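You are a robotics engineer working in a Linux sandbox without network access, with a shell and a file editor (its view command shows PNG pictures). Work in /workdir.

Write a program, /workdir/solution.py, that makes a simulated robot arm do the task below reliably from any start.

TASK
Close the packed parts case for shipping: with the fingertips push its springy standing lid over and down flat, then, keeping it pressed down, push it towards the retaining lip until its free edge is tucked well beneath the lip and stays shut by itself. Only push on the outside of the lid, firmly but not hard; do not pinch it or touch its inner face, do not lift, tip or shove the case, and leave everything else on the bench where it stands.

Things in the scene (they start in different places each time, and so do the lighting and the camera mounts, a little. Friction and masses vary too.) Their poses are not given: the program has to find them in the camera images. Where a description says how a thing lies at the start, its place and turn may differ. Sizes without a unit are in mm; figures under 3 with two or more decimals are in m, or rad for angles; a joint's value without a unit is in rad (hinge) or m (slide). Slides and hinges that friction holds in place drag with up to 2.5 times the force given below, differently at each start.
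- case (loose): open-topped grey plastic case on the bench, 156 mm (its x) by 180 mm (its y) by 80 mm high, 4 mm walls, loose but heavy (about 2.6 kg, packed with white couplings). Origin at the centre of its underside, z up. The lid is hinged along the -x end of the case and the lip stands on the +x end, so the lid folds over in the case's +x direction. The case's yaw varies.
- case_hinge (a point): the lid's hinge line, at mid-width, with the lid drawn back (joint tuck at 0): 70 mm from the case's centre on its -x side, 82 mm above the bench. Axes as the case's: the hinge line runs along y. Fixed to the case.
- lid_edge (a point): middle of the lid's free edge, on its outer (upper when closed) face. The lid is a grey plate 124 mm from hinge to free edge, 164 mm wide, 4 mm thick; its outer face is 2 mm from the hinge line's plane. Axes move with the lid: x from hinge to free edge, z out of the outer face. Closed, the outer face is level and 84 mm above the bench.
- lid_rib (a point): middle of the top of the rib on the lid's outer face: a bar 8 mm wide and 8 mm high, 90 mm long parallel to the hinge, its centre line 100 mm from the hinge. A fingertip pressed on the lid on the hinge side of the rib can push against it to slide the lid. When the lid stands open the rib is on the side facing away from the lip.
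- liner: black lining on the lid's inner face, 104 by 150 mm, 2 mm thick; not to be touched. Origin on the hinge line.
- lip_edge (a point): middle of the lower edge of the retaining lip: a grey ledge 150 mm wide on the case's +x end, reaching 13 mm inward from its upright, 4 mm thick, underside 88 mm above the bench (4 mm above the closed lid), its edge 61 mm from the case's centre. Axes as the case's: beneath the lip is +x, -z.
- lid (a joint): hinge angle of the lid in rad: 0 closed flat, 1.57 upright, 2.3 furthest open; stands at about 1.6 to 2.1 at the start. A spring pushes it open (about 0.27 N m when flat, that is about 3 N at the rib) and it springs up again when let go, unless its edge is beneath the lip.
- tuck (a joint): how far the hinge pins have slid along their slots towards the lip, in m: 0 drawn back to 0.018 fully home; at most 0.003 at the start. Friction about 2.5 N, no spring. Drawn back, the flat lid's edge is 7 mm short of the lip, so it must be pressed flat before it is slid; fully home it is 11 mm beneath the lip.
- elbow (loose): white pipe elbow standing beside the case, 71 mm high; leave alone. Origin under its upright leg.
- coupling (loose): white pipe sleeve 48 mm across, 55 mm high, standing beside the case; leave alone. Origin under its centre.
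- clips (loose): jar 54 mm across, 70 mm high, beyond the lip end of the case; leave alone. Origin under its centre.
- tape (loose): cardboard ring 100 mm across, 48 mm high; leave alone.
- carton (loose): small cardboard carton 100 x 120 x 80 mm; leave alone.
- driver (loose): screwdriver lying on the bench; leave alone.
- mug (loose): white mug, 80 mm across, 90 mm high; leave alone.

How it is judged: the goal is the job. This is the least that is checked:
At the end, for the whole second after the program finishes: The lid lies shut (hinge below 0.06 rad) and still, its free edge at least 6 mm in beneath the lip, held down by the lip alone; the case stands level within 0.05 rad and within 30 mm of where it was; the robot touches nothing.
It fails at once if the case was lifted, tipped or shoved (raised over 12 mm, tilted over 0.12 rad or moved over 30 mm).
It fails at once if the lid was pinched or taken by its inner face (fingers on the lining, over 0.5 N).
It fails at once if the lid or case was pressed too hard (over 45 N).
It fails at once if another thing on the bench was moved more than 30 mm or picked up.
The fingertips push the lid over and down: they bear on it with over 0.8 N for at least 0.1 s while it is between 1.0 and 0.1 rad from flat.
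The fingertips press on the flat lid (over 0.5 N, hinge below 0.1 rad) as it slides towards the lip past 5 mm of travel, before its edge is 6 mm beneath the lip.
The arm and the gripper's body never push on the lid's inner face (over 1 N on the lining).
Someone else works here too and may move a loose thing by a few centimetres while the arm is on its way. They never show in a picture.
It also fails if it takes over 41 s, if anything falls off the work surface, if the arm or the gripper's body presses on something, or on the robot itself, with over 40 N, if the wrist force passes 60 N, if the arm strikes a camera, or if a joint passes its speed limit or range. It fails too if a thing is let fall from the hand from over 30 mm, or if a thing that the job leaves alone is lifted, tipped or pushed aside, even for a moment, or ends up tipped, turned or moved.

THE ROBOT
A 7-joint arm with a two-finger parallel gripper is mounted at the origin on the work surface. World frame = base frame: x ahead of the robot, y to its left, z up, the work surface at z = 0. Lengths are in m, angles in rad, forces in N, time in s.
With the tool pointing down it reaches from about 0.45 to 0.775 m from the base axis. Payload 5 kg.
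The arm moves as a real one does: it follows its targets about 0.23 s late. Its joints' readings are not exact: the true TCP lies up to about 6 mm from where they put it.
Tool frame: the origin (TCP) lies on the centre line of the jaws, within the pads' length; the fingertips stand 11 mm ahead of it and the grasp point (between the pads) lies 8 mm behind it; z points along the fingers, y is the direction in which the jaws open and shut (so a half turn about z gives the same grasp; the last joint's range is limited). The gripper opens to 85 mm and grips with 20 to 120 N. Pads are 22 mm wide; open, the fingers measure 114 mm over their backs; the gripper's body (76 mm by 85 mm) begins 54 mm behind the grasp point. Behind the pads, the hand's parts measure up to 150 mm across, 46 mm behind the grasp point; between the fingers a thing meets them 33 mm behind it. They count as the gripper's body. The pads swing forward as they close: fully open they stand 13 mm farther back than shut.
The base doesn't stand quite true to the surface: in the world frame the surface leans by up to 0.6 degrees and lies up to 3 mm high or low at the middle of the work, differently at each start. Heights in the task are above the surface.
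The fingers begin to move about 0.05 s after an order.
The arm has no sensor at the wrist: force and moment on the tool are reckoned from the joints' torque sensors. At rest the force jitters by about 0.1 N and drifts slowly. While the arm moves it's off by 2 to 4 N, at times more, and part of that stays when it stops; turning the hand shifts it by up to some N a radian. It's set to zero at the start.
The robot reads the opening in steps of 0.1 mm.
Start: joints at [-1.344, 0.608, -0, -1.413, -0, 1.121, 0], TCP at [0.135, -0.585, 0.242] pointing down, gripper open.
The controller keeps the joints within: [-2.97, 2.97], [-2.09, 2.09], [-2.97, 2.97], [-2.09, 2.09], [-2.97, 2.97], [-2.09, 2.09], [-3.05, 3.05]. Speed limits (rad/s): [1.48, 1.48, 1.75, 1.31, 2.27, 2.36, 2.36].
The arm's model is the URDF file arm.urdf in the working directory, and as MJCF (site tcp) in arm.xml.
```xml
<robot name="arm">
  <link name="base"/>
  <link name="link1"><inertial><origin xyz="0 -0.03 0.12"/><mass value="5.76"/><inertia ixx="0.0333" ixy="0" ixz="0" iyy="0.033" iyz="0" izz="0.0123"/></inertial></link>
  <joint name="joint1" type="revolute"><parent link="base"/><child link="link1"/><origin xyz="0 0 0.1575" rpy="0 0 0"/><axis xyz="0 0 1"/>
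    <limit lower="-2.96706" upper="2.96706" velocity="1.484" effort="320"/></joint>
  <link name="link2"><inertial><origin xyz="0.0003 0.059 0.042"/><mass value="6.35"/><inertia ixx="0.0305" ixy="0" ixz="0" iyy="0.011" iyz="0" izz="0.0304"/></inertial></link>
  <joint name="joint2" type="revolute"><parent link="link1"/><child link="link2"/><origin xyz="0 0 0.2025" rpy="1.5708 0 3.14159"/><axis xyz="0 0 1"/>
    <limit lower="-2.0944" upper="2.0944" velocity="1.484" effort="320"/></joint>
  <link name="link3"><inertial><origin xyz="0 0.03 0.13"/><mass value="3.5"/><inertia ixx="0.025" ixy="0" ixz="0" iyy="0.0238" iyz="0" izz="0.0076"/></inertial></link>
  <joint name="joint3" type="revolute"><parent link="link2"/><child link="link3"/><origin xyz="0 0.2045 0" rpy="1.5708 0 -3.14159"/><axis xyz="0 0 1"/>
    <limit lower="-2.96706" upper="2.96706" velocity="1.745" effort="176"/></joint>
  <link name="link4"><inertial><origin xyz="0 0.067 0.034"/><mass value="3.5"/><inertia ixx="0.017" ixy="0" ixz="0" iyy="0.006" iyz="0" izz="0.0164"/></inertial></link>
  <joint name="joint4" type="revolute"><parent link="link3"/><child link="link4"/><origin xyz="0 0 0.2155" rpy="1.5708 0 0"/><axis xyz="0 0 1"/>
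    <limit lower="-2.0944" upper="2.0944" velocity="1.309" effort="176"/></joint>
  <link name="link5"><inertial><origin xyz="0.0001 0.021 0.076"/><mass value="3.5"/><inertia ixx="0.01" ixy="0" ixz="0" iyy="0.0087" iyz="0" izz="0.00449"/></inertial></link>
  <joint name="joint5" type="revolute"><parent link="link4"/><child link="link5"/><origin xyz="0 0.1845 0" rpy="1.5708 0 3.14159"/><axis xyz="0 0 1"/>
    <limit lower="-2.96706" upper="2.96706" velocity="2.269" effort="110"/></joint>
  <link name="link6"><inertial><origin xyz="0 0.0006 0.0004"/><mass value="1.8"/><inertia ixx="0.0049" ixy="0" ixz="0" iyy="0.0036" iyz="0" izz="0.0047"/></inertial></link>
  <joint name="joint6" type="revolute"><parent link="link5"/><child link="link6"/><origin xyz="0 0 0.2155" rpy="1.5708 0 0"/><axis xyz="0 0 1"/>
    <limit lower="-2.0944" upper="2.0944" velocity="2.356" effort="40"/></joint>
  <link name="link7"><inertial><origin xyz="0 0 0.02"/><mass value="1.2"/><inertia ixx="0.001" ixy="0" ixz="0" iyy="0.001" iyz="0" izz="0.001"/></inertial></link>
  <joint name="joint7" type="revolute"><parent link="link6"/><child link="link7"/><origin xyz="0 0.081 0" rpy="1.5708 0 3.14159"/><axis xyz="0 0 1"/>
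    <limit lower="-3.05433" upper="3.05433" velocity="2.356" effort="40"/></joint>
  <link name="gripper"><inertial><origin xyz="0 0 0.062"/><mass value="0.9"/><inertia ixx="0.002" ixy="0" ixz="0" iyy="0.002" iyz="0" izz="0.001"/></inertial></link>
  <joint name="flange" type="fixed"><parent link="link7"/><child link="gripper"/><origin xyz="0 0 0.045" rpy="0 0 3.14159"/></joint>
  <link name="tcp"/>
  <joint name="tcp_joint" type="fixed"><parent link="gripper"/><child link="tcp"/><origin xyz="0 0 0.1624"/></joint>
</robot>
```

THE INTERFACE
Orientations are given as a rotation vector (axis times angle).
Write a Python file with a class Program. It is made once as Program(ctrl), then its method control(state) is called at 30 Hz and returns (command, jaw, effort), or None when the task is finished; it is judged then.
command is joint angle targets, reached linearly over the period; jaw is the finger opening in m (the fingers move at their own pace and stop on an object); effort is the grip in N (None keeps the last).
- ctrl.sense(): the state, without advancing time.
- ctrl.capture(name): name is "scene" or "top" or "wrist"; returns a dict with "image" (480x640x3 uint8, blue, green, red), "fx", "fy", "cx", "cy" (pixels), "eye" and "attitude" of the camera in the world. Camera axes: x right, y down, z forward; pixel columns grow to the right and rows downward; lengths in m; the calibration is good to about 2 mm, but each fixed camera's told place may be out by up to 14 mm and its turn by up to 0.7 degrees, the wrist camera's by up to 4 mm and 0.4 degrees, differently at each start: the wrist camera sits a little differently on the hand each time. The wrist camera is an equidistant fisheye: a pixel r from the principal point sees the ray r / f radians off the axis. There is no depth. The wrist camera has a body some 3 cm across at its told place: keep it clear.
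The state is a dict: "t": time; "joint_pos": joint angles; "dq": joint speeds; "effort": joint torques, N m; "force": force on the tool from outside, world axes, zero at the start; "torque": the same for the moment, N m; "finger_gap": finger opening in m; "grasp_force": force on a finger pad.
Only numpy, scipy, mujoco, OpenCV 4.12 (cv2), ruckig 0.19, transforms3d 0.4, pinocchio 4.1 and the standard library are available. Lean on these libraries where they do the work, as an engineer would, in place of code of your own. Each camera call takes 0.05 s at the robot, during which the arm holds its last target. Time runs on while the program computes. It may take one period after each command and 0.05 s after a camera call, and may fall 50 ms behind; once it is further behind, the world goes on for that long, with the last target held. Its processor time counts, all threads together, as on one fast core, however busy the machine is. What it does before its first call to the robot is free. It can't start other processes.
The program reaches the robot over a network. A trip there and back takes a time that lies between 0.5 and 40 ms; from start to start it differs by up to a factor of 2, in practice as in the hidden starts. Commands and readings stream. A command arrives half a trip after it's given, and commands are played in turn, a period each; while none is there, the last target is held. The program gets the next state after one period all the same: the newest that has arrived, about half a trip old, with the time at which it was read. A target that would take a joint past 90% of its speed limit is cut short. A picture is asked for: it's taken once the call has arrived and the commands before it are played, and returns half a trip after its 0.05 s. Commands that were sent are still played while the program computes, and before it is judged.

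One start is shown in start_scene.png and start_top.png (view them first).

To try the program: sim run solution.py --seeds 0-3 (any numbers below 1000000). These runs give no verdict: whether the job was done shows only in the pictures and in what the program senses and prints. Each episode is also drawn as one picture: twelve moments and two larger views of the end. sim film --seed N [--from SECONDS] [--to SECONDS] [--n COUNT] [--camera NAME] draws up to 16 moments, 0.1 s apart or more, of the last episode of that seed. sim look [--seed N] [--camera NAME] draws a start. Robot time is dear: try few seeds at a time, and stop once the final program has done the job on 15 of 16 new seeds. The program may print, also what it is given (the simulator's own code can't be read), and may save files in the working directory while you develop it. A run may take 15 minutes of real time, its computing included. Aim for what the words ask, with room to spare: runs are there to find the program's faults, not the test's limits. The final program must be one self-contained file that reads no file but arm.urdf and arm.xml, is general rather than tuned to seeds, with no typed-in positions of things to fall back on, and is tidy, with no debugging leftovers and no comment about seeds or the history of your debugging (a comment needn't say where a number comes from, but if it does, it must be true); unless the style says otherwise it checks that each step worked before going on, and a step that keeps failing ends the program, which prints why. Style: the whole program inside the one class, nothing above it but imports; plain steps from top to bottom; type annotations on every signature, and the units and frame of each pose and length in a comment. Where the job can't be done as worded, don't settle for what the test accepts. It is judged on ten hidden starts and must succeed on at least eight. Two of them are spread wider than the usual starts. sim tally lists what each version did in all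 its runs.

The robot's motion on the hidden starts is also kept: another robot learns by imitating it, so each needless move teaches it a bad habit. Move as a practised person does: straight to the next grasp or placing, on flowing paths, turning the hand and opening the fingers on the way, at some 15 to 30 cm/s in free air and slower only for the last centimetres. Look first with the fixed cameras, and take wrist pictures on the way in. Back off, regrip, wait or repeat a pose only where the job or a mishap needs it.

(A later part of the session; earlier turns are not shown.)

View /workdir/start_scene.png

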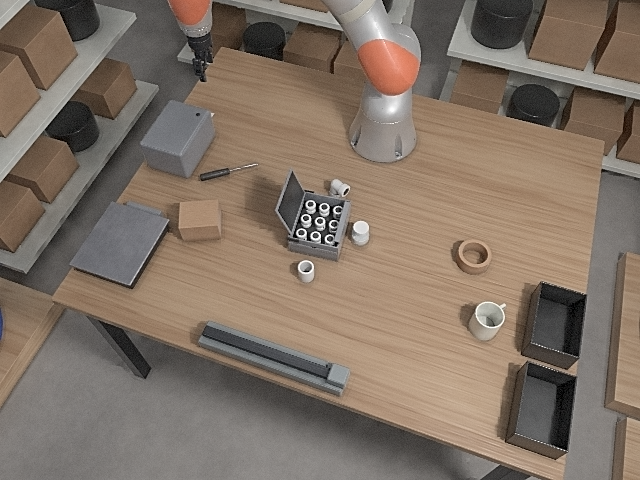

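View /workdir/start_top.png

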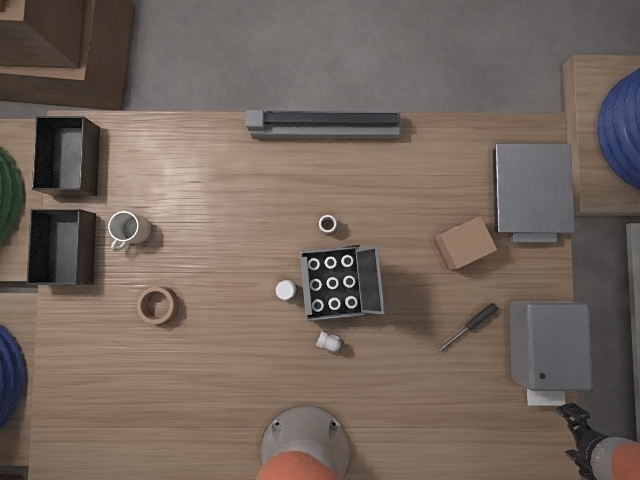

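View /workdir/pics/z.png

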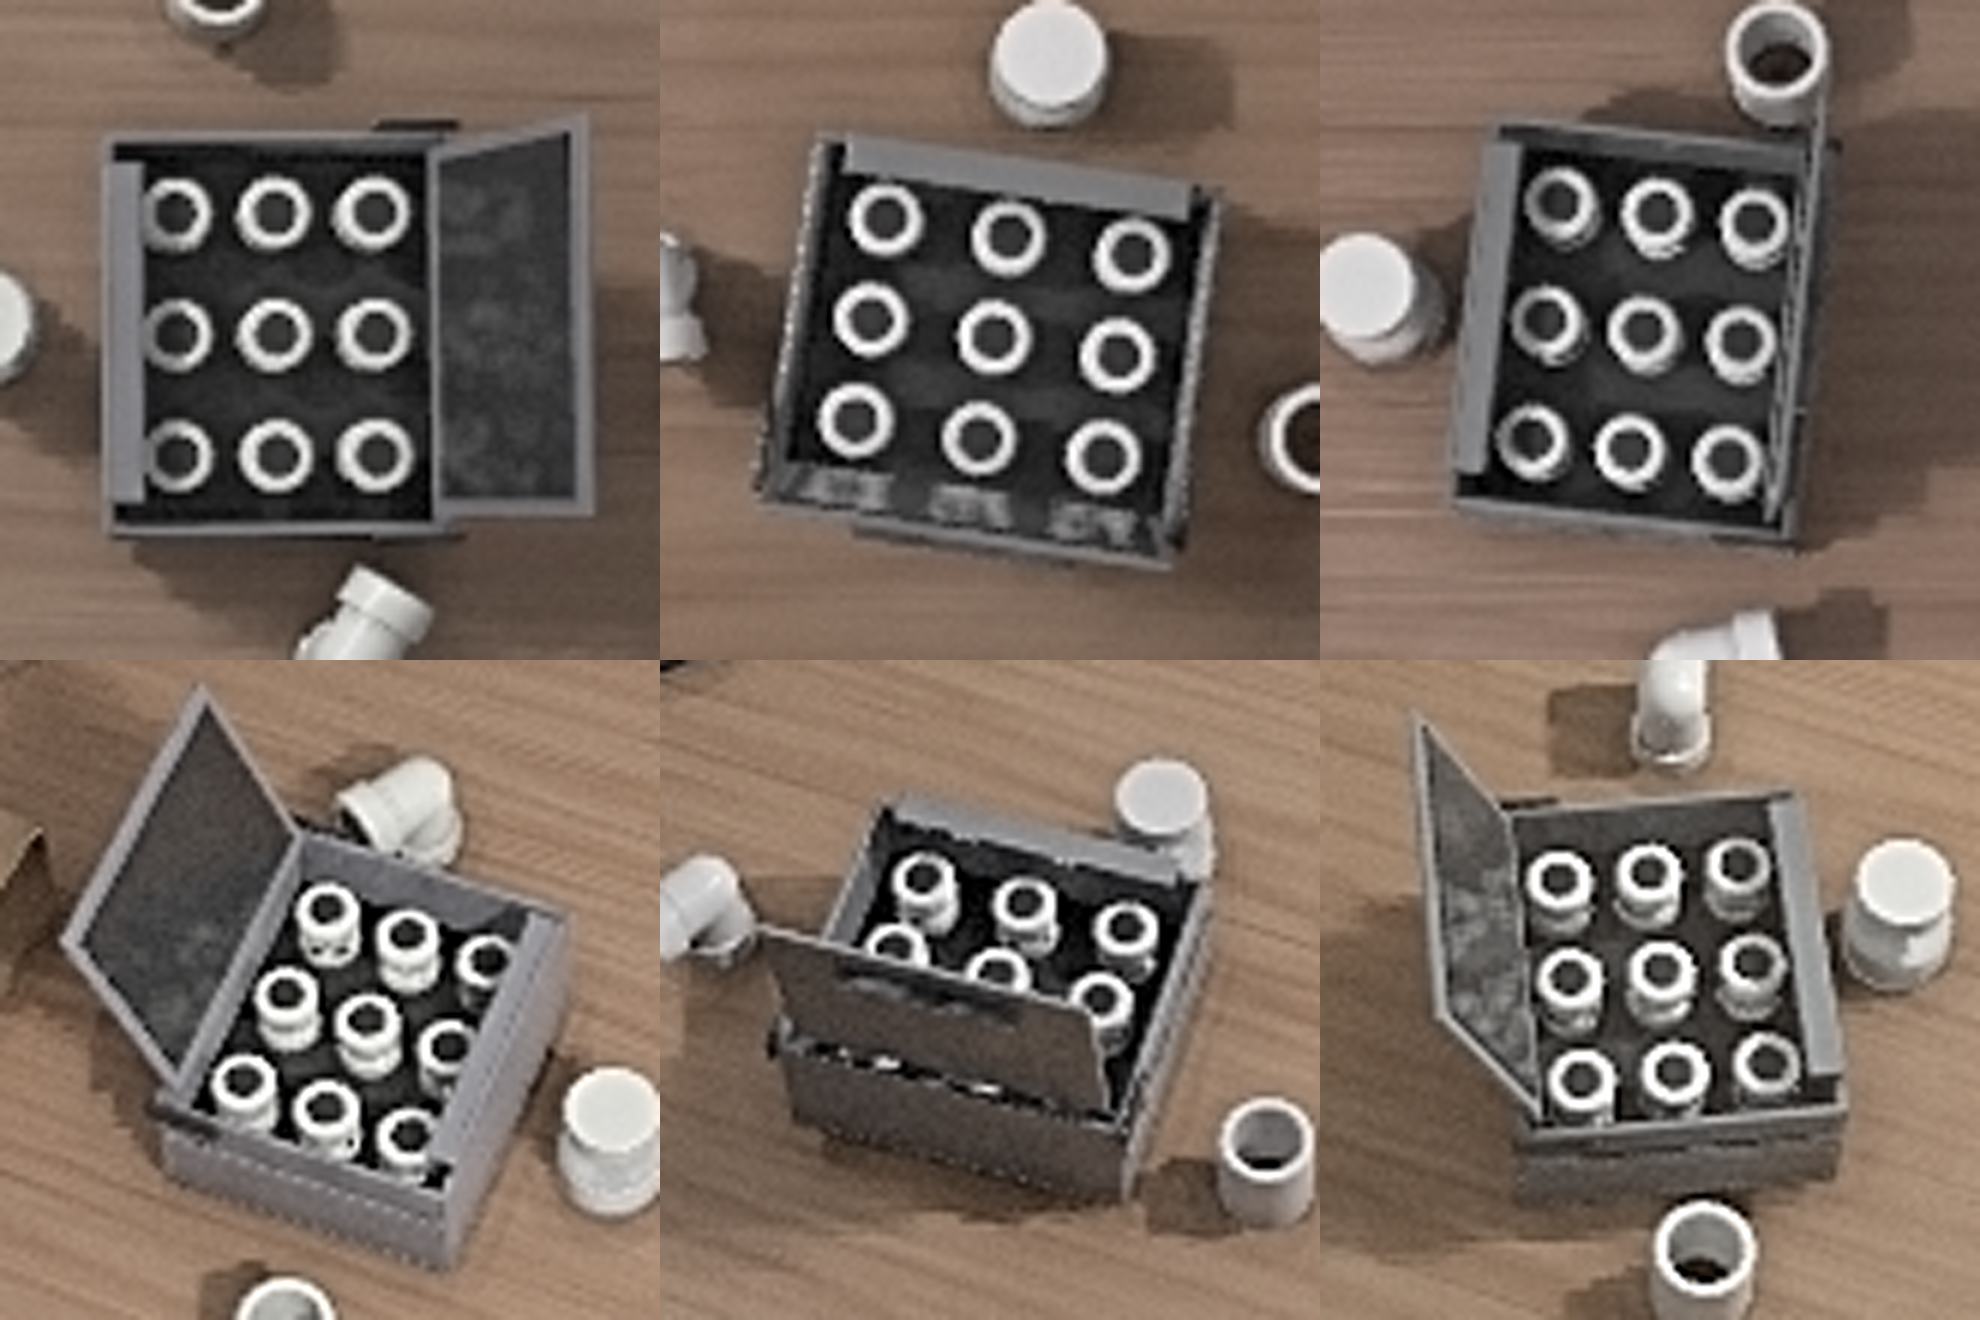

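```bash
cd /workdir; cat > dev/rings.py <<'E'
import pickle, glob, cv2, numpy as np
from scipy.spatial.transform import Rotation as R
from scipy.optimize import least_squares
def proj(c,P,fish=False):
    p=(P-c["eye"])@R.from_rotvec(c["attitude"]).as_matrix()
    if fish:
        r=np.hypot(p[...,0],p[...,1]); s=np.arctan2(r,p[...,2])/np.maximum(r,1e-9)
    else: s=1/p[...,2]
    return np.stack([c["cx"]+c["fx"]*p[...,0]*s,c["cy"]+c["fy"]*p[...,1]*s],-1)
def rect(c,x0,y0,nx,ny,res,z,fish=False):
    X,Y=np.meshgrid(x0+res*np.arange(nx),y0+res*np.arange(ny))
    uv=proj(c,np.stack([X,Y,X*0+z],-1),fish).astype(np.float32)
    return cv2.remap(c["image"],uv[...,0],uv[...,1],cv2.INTER_LINEAR)
def rings(c,z=0.07,res=0.0015):
    x0,y0=0.25,-0.35
    im=rect(c,x0,y0,400,470,res,z).min(2).astype(np.float32)
    r=np.hypot(*np.mgrid[-13:14,-13:14])*res
    T=cv2.GaussianBlur(((r>0.0095)&(r<0.016)).astype(np.float32),(0,0),1)
    m=cv2.matchTemplate(im,T,cv2.TM_CCOEFF_NORMED)
    pk=np.argwhere((m==cv2.dilate(m,np.ones((15,15))))&(m>0.6))
    out=[]
    for j,i in pk:
        if not(0<i<m.shape[1]-1 and 0<j<m.shape[0]-1): continue
        dx=.5*(m[j,i-1]-m[j,i+1])/(m[j,i-1]-2*m[j,i]+m[j,i+1]); dy=.5*(m[j-1,i]-m[j+1,i])/(m[j-1,i]-2*m[j,i]+m[j+1,i])
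        out.append([x0+res*(i+13+dx),y0+res*(j+13+dy),m[j,i]])
    return np.array(out)
def grid(p):
    best=None
    G=np.array([(a,b) for a in(-1,0,1) for b in(-1,0,1)],float)
    for c in p[:,:2]:
        for yaw in np.arange(0,np.pi,0.04):
            Rz=np.array([[np.cos(yaw),-np.sin(yaw)],[np.sin(yaw),np.cos(yaw)]])
            d=np.linalg.norm((G*[.044,.054])@Rz.T+c-p[:,None,:2],axis=2)
            s=np.minimum(d.min(0),0.01).sum()
            if best is None or s<best[0]: best=(s,c,yaw,d.argmin(0),d.min(0)<0.007)
    s,c,yaw,idx,ok=best
    def f(v):
        Rz=np.array([[np.cos(v[2]),-np.sin(v[2])],[np.sin(v[2]),np.cos(v[2])]])
        return (((G*v[3:5])@Rz.T+v[:2]-p[idx,:2])[ok]).ravel()
    r=least_squares(f,[*c,yaw,.044,.054])
    return r.x,ok.sum(),np.sqrt(np.mean(r.fun**2))
if __name__=="__main__":
    np.set_printoptions(precision=4,suppress=True,linewidth=150)
    for f in sorted(glob.glob("data/g_*.pkl")):
        d=pickle.load(open(f,"rb"))
        for cam in("top","scene"):
            p=rings(d[cam]); print(cam,len(p),*grid(p),np.sort(p[:,2])[::-1][:11].round(2))
    s=d["state"]
    import mujoco
    m=mujoco.MjModel.from_xml_path("arm.xml"); D=mujoco.MjData(m); D.qpos[:]=s["joint_pos"]; mujoco.mj_kinematics(m,D)
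    Rt=D.site_xmat[0].reshape(3,3); print(Rt, Rt.T@(d["wrist"]["eye"]-D.site_xpos[0])); print(Rt.T@R.from_rotvec(d["wrist"]["attitude"]).as_matrix())
E
python3 dev/rings.py
for s in $(seq 100 139); do sim look --seed $s --camera top >/dev/null; done; ls pics | wc -l
```

```text
top 9 [ 0.5176 -0.0481  2.9947  0.0448  0.055 ] 9 9.223193322744292e-05 [0.98 0.97 0.96 0.96 0.96 0.96 0.94 0.93 0.92]
scene 9 [ 0.5065 -0.0324  3.0035  0.0447  0.0543] 9 0.00019780589758563254 [0.92 0.91 0.78 0.78 0.77 0.76 0.73 0.63 0.62]
top 9 [0.641  0.0313 0.7886 0.0443 0.054 ] 9 8.842298136325183e-05 [0.94 0.94 0.94 0.93 0.92 0.91 0.9  0.88 0.87]
scene 9 [0.6689 0.0209 0.7935 0.0445 0.0545] 9 0.00015352012709822025 [0.92 0.9  0.9  0.89 0.88 0.85 0.77 0.74 0.74]
top 9 [0.623  0.0431 2.0046 0.0447 0.0551] 9 0.00010322221695307747 [0.95 0.95 0.93 0.92 0.91 0.89 0.82 0.79 0.79]
scene 9 [0.6053 0.0486 2.0133 0.045  0.0552] 9 0.00015086418683684725 [0.93 0.9  0.9  0.9  0.89 0.86 0.85 0.83 0.82]
top 9 [ 0.5492 -0.1553  1.5915  0.0446  0.0549] 9 0.0001054069789680597 [0.97 0.96 0.96 0.96 0.94 0.94 0.79 0.76 0.75]
scene 9 [ 0.5594 -0.1454  1.5936  0.0446  0.0542] 9 0.00012795506296567013 [0.84 0.81 0.81 0.8  0.8  0.78 0.77 0.7  0.69]
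top 9 [ 0.5702 -0.074   0.3329  0.0441  0.0542] 9 0.00011087409168082866 [0.97 0.96 0.96 0.95 0.94 0.93 0.91 0.9  0.89]
scene 9 [ 0.5596 -0.0836  0.3431  0.0455  0.0554] 9 0.00012777958706387016 [0.92 0.92 0.91 0.87 0.86 0.83 0.69 0.69 0.67]
top 9 [0.6683 0.0804 1.4508 0.0442 0.0544] 9 0.0001272982087514888 [0.96 0.95 0.93 0.91 0.91 0.89 0.86 0.84 0.84]
scene 9 [0.6696 0.0705 1.4687 0.0448 0.0552] 9 0.00010268527386171608 [0.88 0.87 0.86 0.85 0.85 0.83 0.8  0.74 0.72]
top 9 [0.5453 0.0009 1.3787 0.0445 0.0548] 9 0.00011641850128079839 [0.98 0.98 0.97 0.97 0.97 0.96 0.89 0.89 0.87]
scene 9 [0.5313 0.0159 1.3702 0.0446 0.0552] 9 9.298338053560468e-05 [0.85 0.85 0.81 0.81 0.8  0.79 0.79 0.74 0.72]
top 9 [ 0.5463 -0.1222  2.0886  0.0446  0.0548] 9 0.00011761147866761558 [0.96 0.96 0.96 0.95 0.95 0.94 0.81 0.8  0.79]
scene 9 [ 0.5597 -0.1213  2.0931  0.0447  0.0549] 9 0.00017037073472699044 [0.93 0.92 0.91 0.91 0.91 0.89 0.87 0.77 0.75]
top 9 [0.5507 0.1626 2.9123 0.0447 0.0548] 9 0.00014603179563545362 [0.96 0.93 0.91 0.9  0.89 0.87 0.86 0.85 0.81]
scene 6 [0.5754 0.1606 2.9139 0.0444 0.0546] 6 8.667002956757256e-05 [0.91 0.89 0.89 0.89 0.89 0.88]
top 9 [ 0.5464 -0.1583  0.0721  0.0445  0.0545] 9 0.0001569192971368353 [0.98 0.96 0.95 0.94 0.92 0.91 0.87 0.86 0.84]
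scene 6 [ 0.4905 -0.1563  0.0807  0.044   0.0547] 6 0.0001312077147868496 [0.88 0.86 0.85 0.77 0.71 0.69]
top 9 [ 0.4968 -0.1447  0.7504  0.0445  0.0542] 9 8.541038604245943e-05 [0.97 0.96 0.95 0.94 0.94 0.92 0.92 0.9  0.88]
scene 6 [ 0.5078 -0.1308  0.7505  0.0447  0.0548] 6 9.412881492832222e-05 [0.91 0.9  0.89 0.86 0.85 0.83]
top 9 [ 0.6129 -0.0701  2.3956  0.0443  0.0543] 9 0.0001301302030894674 [0.96 0.96 0.95 0.94 0.9  0.9  0.88 0.87 0.86]
scene 9 [ 0.6239 -0.0848  2.3993  0.0445  0.0547] 9 8.339745119535403e-05 [0.95 0.94 0.93 0.91 0.9  0.87 0.86 0.85 0.83]
[[ 0.2249 -0.9744 -0.    ]
 [-0.9744 -0.2249  0.    ]
 [-0.     -0.     -1.    ]] [ 0.0691  0.0147 -0.1314]
[[ 0.0001 -0.9632 -0.2688]
 [ 1.     -0.0003  0.0014]
 [-0.0014 -0.2688  0.9632]]
46
```

```bash
cd /workdir; cat > dev/dist.py <<'E'
import sys; sys.path.insert(0,"dev")
from rings import *
c=dict(fx=456.45,fy=456.45,cx=323.6,cy=238.4,eye=np.array([0.465,-0.045,1.29]),attitude=np.array([-2.18,2.19,-0.07]))
t=[]
for k in range(4,44):
    c["image"]=cv2.imread(f"pics/look_{k}.png")
    v,n,e=grid(rings(c))
    # lip side: brighter grey at +x
    def val(yaw):
        P=np.array([[x,y,0.092] for x in(.066,.072) for y in np.linspace(-.06,.06,7)])
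        Rz=R.from_rotvec([0,0,yaw]).as_matrix()
        uv=proj(c,P@Rz.T+[v[0],v[1],0]).round().astype(int)
        return np.median(c["image"][uv[:,1],uv[:,0]].min(1))
    yaw=v[2] if val(v[2])>val(v[2]+np.pi) else v[2]+np.pi
    h=v[:2]-0.07*np.array([np.cos(yaw),np.sin(yaw)])
    print(96+k,v[:2].round(3),"yaw",round(np.degrees(yaw)),"hinge",h.round(3),"r",np.hypot(*h).round(3),n)
    t.append(c["image"][110:330,210:430])
cv2.imwrite("pics/z.png",np.vstack([np.hstack(t[i:i+8]) for i in range(0,40,8)]))
E
python3 dev/dist.py
```

View /workdir/pics/z.png

```text
100 [ 0.663 -0.069] yaw 311 hinge [ 0.617 -0.016] r 0.617 9
101 [ 0.647 -0.051] yaw 352 hinge [ 0.578 -0.041] r 0.579 9
102 [0.496 0.12 ] yaw 262 hinge [0.506 0.189] r 0.54 9
103 [ 0.499 -0.174] yaw 89 hinge [ 0.497 -0.244] r 0.554 9
104 [ 0.473 -0.007] yaw 277 hinge [0.464 0.062] r 0.469 9
105 [0.604 0.068] yaw 55 hinge [0.563 0.011] r 0.563 9
106 [ 0.529 -0.146] yaw 61 hinge [ 0.495 -0.207] r 0.537 9
107 [0.599 0.105] yaw 10 hinge [0.53  0.092] r 0.538 9
108 [ 0.518 -0.062] yaw 24 hinge [ 0.454 -0.09 ] r 0.463 9
109 [0.428 0.216] yaw 286 hinge [0.409 0.283] r 0.497 9
110 [0.572 0.031] yaw 134 hinge [ 0.621 -0.019] r 0.621 9
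111 [ 0.59 -0.2 ] yaw 116 hinge [ 0.62  -0.263] r 0.674 9
112 [0.424 0.178] yaw 275 hinge [0.417 0.248] r 0.486 9
113 [0.633 0.007] yaw 324 hinge [0.576 0.048] r 0.578 9
114 [ 0.463 -0.196] yaw 119 hinge [ 0.497 -0.257] r 0.559 9
115 [ 0.596 -0.037] yaw 45 hinge [ 0.546 -0.087] r 0.553 9
116 [0.556 0.131] yaw 37 hinge [0.5   0.089] r 0.508 9
117 [0.468 0.016] yaw 205 hinge [0.532 0.046] r 0.534 9
118 [0.653 0.158] yaw 319 hinge [0.6   0.204] r 0.634 9
119 [0.596 0.087] yaw 268 hinge [0.598 0.157] r 0.618 9
120 [ 0.577 -0.161] yaw 293 hinge [ 0.55  -0.097] r 0.559 9
121 [0.493 0.043] yaw 317 hinge [0.442 0.091] r 0.451 9
122 [ 0.566 -0.054] yaw 288 hinge [0.545 0.013] r 0.545 9
123 [ 0.52  -0.057] yaw 105 hinge [ 0.539 -0.124] r 0.553 9
124 [0.626 0.181] yaw 275 hinge [0.619 0.251] r 0.668 9
125 [ 0.485 -0.005] yaw 257 hinge [0.501 0.063] r 0.505 9
126 [0.583 0.142] yaw 329 hinge [0.523 0.179] r 0.553 9
127 [ 0.489 -0.109] yaw 213 hinge [ 0.548 -0.072] r 0.553 9
128 [ 0.494 -0.105] yaw 29 hinge [ 0.433 -0.139] r 0.454 9
129 [ 0.529 -0.152] yaw 25 hinge [ 0.466 -0.181] r 0.5 9
130 [ 0.59  -0.145] yaw 214 hinge [ 0.648 -0.106] r 0.657 9
131 [ 0.558 -0.02 ] yaw 40 hinge [ 0.504 -0.065] r 0.508 9
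132 [0.503 0.038] yaw 59 hinge [ 0.467 -0.023] r 0.468 9
133 [ 0.607 -0.089] yaw 96 hinge [ 0.614 -0.159] r 0.635 9
134 [0.52  0.069] yaw 280 hinge [0.508 0.138] r 0.527 9
135 [ 0.561 -0.179] yaw 79 hinge [ 0.548 -0.248] r 0.601 9
136 [ 0.565 -0.041] yaw 122 hinge [ 0.602 -0.1  ] r 0.61 9
137 [ 0.499 -0.2  ] yaw 145 hinge [ 0.557 -0.24 ] r 0.606 9
138 [0.503 0.048] yaw 58 hinge [ 0.466 -0.011] r 0.466 9
139 [0.621 0.027] yaw 329 hinge [0.561 0.063] r 0.564 9
```

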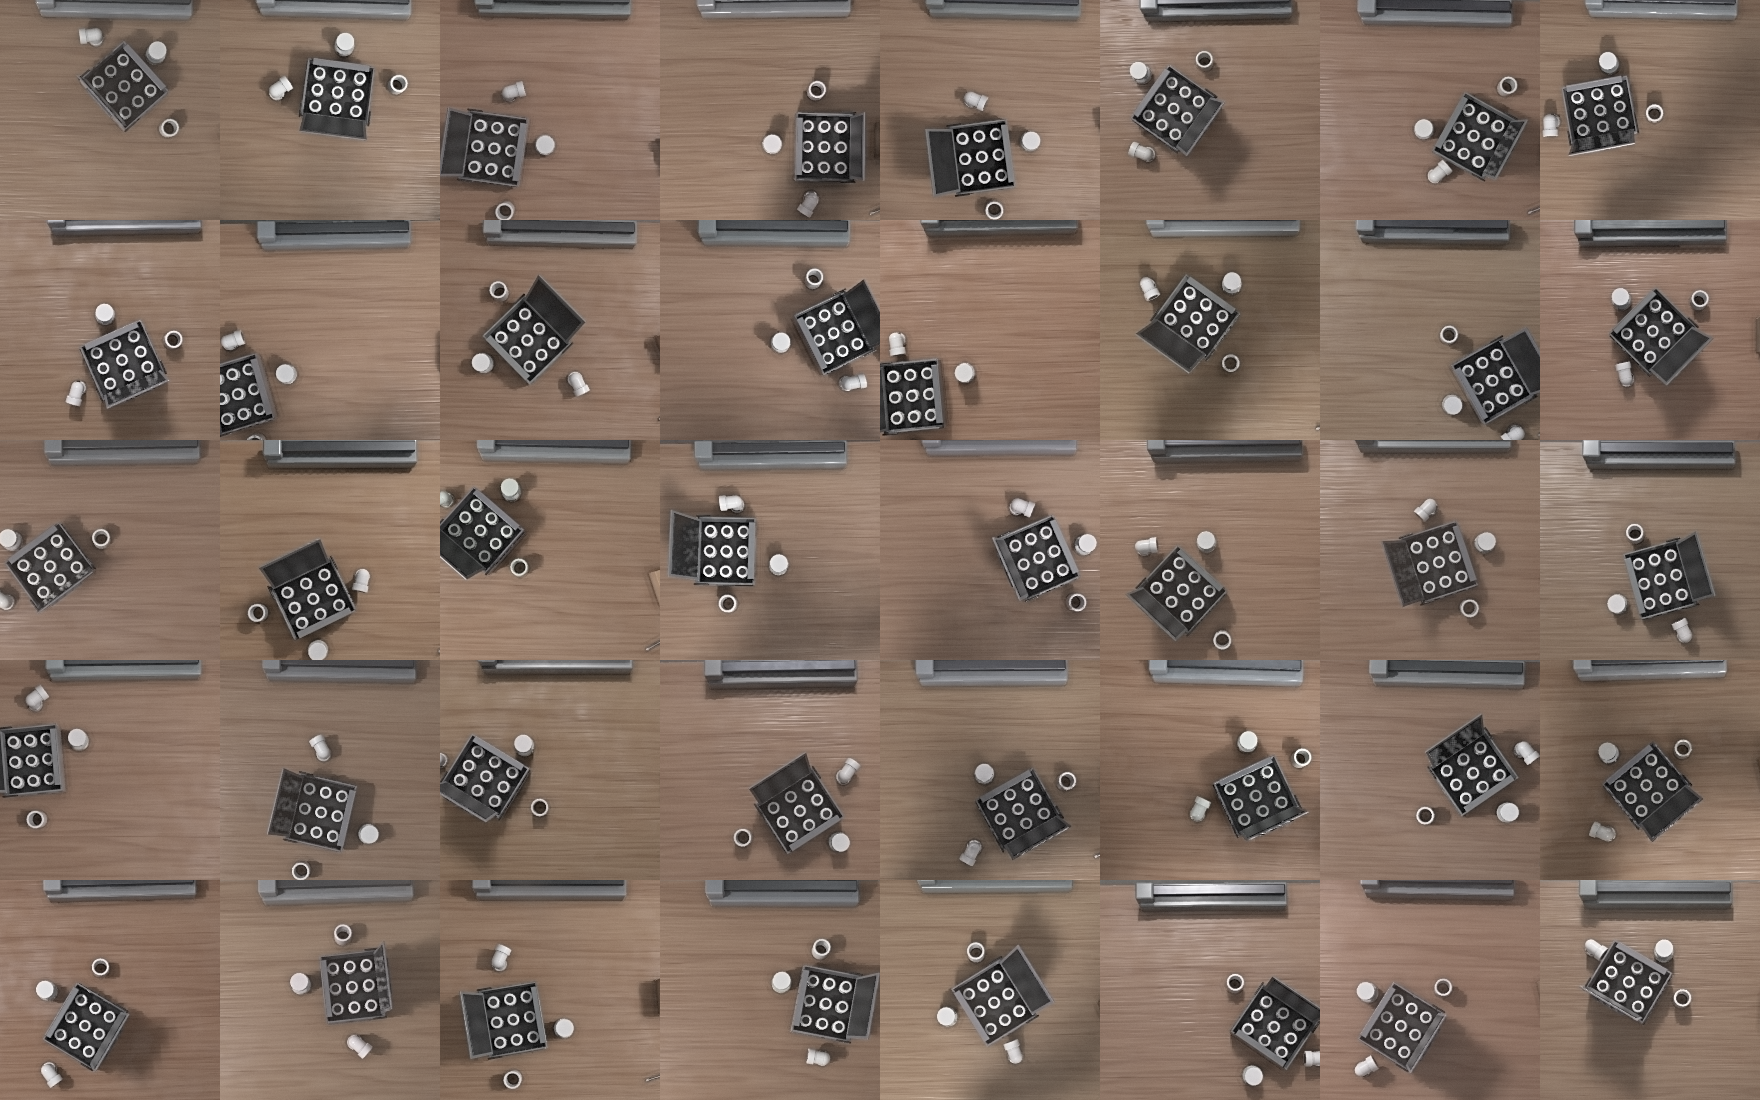

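```bash
cd /workdir; cat > solution.py <<'E'
import collections.abc
import typing

import cv2
import mujoco
import numpy as np
from scipy.interpolate import BSpline
from scipy.optimize import least_squares, lsq_linear
from scipy.spatial.transform import Rotation


class Program:
    Command = tuple[np.ndarray, float, float]
    Motion = collections.abc.Generator[Command, None, typing.Any]
    Pose = tuple[np.ndarray, float, float]

    PERIOD = 1 / 30
    HINGE = np.array([-0.070, 0.0, 0.082])
    LID_LENGTH, LID_WIDTH, LID_FACE = 0.124, 0.164, 0.002
    RINGS = np.array([(0.0444 * i, 0.0545 * j, 0.075) for i in (-1, 0, 1) for j in (-1, 0, 1)])
    LID_ANGLES = np.arange(1.35, 2.36, 0.02)
    TIP = np.array([0.011, 0.0, 0.011])
    LOWER = np.array([-2.9, -2.04, -2.9, -2.05, -2.9, -2.04, -3.0])
    UPPER = np.array([2.9, 2.04, 2.9, -0.55, 2.9, 2.04, 3.0])
    JOINT_SPEED = 0.8 * np.array([1.48, 1.48, 1.75, 1.31, 2.27, 2.36, 2.36])

    def __init__(self, ctrl: typing.Any) -> None:
        self.ctrl = ctrl
        self.model = mujoco.MjModel.from_xml_path("arm.xml")
        self.data = mujoco.MjData(self.model)

    @staticmethod
    def to_world(case, points):
        c, s = np.cos(case[3]), np.sin(case[3])
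        return np.asarray(points) @ np.array([[c, s, 0], [-s, c, 0], [0, 0, 1]]) + case[:3]

    def capture(self, name):
        view = dict(self.ctrl.capture(name))
        view["axes"] = Rotation.from_rotvec(view["attitude"]).as_matrix()
        view["fisheye"] = name == "wrist"
        return view

    @staticmethod
    def project(view, points):
        x, y, z = np.moveaxis((points - view["eye"]) @ view["axes"], -1, 0)
        r = np.maximum(np.hypot(x, y), 1e-9)
        scale = np.arctan2(r, z) / r if view["fisheye"] else 1 / z
        return np.stack([view["cx"] + view["fx"] * x * scale, view["cy"] + view["fy"] * y * scale], -1)

    @staticmethod
    def sample(image, pixels):
        return cv2.remap(image, pixels.astype(np.float32), None, cv2.INTER_LINEAR)

    def find_rings(self, view, centre, reach):
        step, half = 0.0015, 13
        ticks = np.arange(-reach, reach, step)
        plane = np.stack(np.broadcast_arrays(ticks[None], ticks[:, None], self.RINGS[0, 2]), -1) + centre
        flat = self.sample(view["image"], self.project(view, plane))[..., 0].astype(np.float32)
        radius = step * np.hypot(*np.mgrid[-half:half + 1, -half:half + 1])
        ring = cv2.GaussianBlur(((radius > 0.0095) & (radius < 0.016)).astype(np.float32), (0, 0), 1)
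        match = cv2.matchTemplate(flat, ring, cv2.TM_CCOEFF_NORMED)
        peaks = (match == cv2.dilate(match, np.ones((15, 15)))) & (match > 0.65)
        found = []
        for j, i in np.argwhere(peaks[1:-1, 1:-1]) + 1:
            shift = [0.5 * (a - c) / (a - 2 * b + c - 1e-9) for a, b, c in (match[j, i - 1:i + 2], match[j - 1:j + 2, i])]
            found.append(plane[j + half, i + half] + step * np.array([*shift, 0.0]))
        return np.reshape(found, (-1, 3))

    def lid_points(self, angles, along, across, out):
        c, s = np.cos(angles), np.sin(angles)
        return self.HINGE + np.stack(np.broadcast_arrays(along * c - out * s, across, along * s + out * c), -1)

    def lid_evidence(self, view, case):
        image = cv2.GaussianBlur(view["image"], (0, 0), 0.8).astype(np.float32) + 8
        warmth = (image[..., 2] - image[..., 0]) / image.sum(2)
        shade = np.log(image.sum(2))
        n = 16
        side, width = np.linspace(0.04, self.LID_LENGTH, n), np.linspace(-0.5, 0.5, 2*n) * self.LID_WIDTH
        along = np.r_[side, np.full(2*n, self.LID_LENGTH), side]
        across = np.r_[np.full(n, width[0]), width, np.full(n, width[-1])]
        angles = self.LID_ANGLES[:, None]
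        px = lambda a, b, o: self.project(view, self.to_world(case, self.lid_points(angles, a, b, o)))
        rim = px(along, across, 0.0)
        is_edge = np.r_[np.zeros(n), np.ones(2*n), np.zeros(n)]
        tangent = px(along + 0.001 * (1 - is_edge), across + 0.001 * is_edge, 0.0) - rim
        normal = tangent[..., ::-1] * [1, -1] / np.linalg.norm(tangent, axis=-1, keepdims=True)
        normal *= np.sign(np.sum(normal * (rim - rim.mean(1, keepdims=True)), -1, keepdims=True))
        thick = np.abs(np.sum(normal * (px(along, across, self.LID_FACE) - rim), -1, keepdims=True))
        inside, outside = rim + (thick - 1.5) * normal, rim + (thick + 2.0) * normal
        colour = np.clip((self.sample(warmth, outside) - self.sample(warmth, inside)) / 0.08, -1, 1)
        bright = np.clip(np.abs(self.sample(shade, outside) - self.sample(shade, inside)) / 0.3, 0, 1)
        box = np.array([(x, y, z) for x in (-.078, .078) for y in (-.09, .09) for z in (0, .08)])
        mask = np.zeros(image.shape[:2], np.uint8)
        cv2.fillConvexPoly(mask, cv2.convexHull(self.project(view, self.to_world(case, box)).round().astype(np.int32)), 1)
        over = self.sample(cv2.dilate(mask, np.ones((3, 3))), inside)
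        return np.mean(np.where(over, 0.4 * bright, colour), 1)
E
cat > dev/t_lid.py <<'E'
import sys; sys.path[:0]=[".","dev"]
from rings import *
from solution import Program
P=Program(None)
t=[]
for n,f in enumerate(sorted(glob.glob("data/g_*.pkl"))):
    d=pickle.load(open(f,"rb"))
    V={};C={}
    for cam in("top","scene"):
        v=d[cam]; v["axes"]=R.from_rotvec(v["attitude"]).as_matrix(); v["fisheye"]=False
        p=P.find_rings(v,np.array([.55,0,0]),.38)
        if cam=="top":
            g,_,_=grid(p); C[cam]=np.array([g[0],g[1],0,g[2]])
        else:
            G=P.to_world(C["top"],P.RINGS)
            sh=(p[:,None]-G).reshape(-1,3)
            cost=[np.minimum(np.linalg.norm(G+s-p[:,None],axis=2).min(0),.006).sum()+0.1*np.linalg.norm(s) for s in sh]
            C[cam]=C["top"]+[*sh[np.argmin(cost)],0]
        V[cam]=v
    res={}
    for flip in(0,np.pi):
        res[flip]=[P.lid_evidence(V[c],C[c]+[0,0,0,flip]) for c in V]
    flip=max(res,key=lambda k:sum(res[k]).max())
    a=P.LID_ANGLES[sum(res[flip]).argmax()]
    print(n,[ (round(P.LID_ANGLES[e.argmax()],2),round(float(e.max()),2)) for e in res[flip]+[sum(res[flip])]],"other",sum(res[np.pi-flip]).max().round(2))
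    for c in V:
        case=C[c]+[0,0,0,flip]
        o=P.project(V[c],P.to_world(case,np.array([0,0,.1]))).astype(int)
        im=cv2.resize(V[c]["image"][o[1]-55:o[1]+55,o[0]-55:o[0]+55],None,fx=3,fy=3,interpolation=cv2.INTER_CUBIC)
        q=P.project(V[c],P.to_world(case,P.lid_points(a,np.array([0,.124,.124,0]),np.array([-.082,-.082,.082,.082]),0)))
        cv2.polylines(im,[((q-o+55.5)*3).astype(np.int32)],True,(0,255,0),1); t.append(im)
cv2.imwrite("pics/z.png",np.vstack([np.hstack(t[i:i+6]) for i in range(0,24,6)]))
E
python3 dev/t_lid.py
```

View /workdir/pics/z.png

```text
0 [(np.float64(1.71), 0.57), (np.float64(1.73), 0.61), (np.float64(1.71), 1.18)] other 0.5
1 [(np.float64(2.05), 0.67), (np.float64(2.09), 0.71), (np.float64(2.05), 1.35)] other 0.44
2 [(np.float64(1.93), 0.88), (np.float64(1.93), 0.78), (np.float64(1.93), 1.66)] other 0.47
3 [(np.float64(1.97), 0.8), (np.float64(1.95), 0.87), (np.float64(1.95), 1.66)] other 0.49
4 [(np.float64(1.43), 0.29), (np.float64(1.37), 0.32), (np.float64(1.37), 0.6)] other 0.44
5 [(np.float64(1.63), 0.36), (np.float64(1.67), 0.67), (np.float64(1.63), 0.96)] other 0.45
6 [(np.float64(1.87), 0.76), (np.float64(1.89), 0.71), (np.float64(1.89), 1.43)] other 0.4
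7 [(np.float64(1.85), 0.67), (np.float64(1.85), 0.61), (np.float64(1.85), 1.28)] other 0.48
8 [(np.float64(1.85), 0.8), (np.float64(2.13), 0.4), (np.float64(1.85), 1.01)] other 0.26
9 [(np.float64(1.69), 0.6), (np.float64(1.65), 0.3), (np.float64(1.69), 0.88)] other 0.4
10 [(np.float64(1.95), 0.6), (np.float64(1.97), 0.28), (np.float64(1.95), 0.86)] other 0.4
11 [(np.float64(1.71), 0.78), (np.float64(1.67), 0.37), (np.float64(1.69), 1.08)] other 0.47
```

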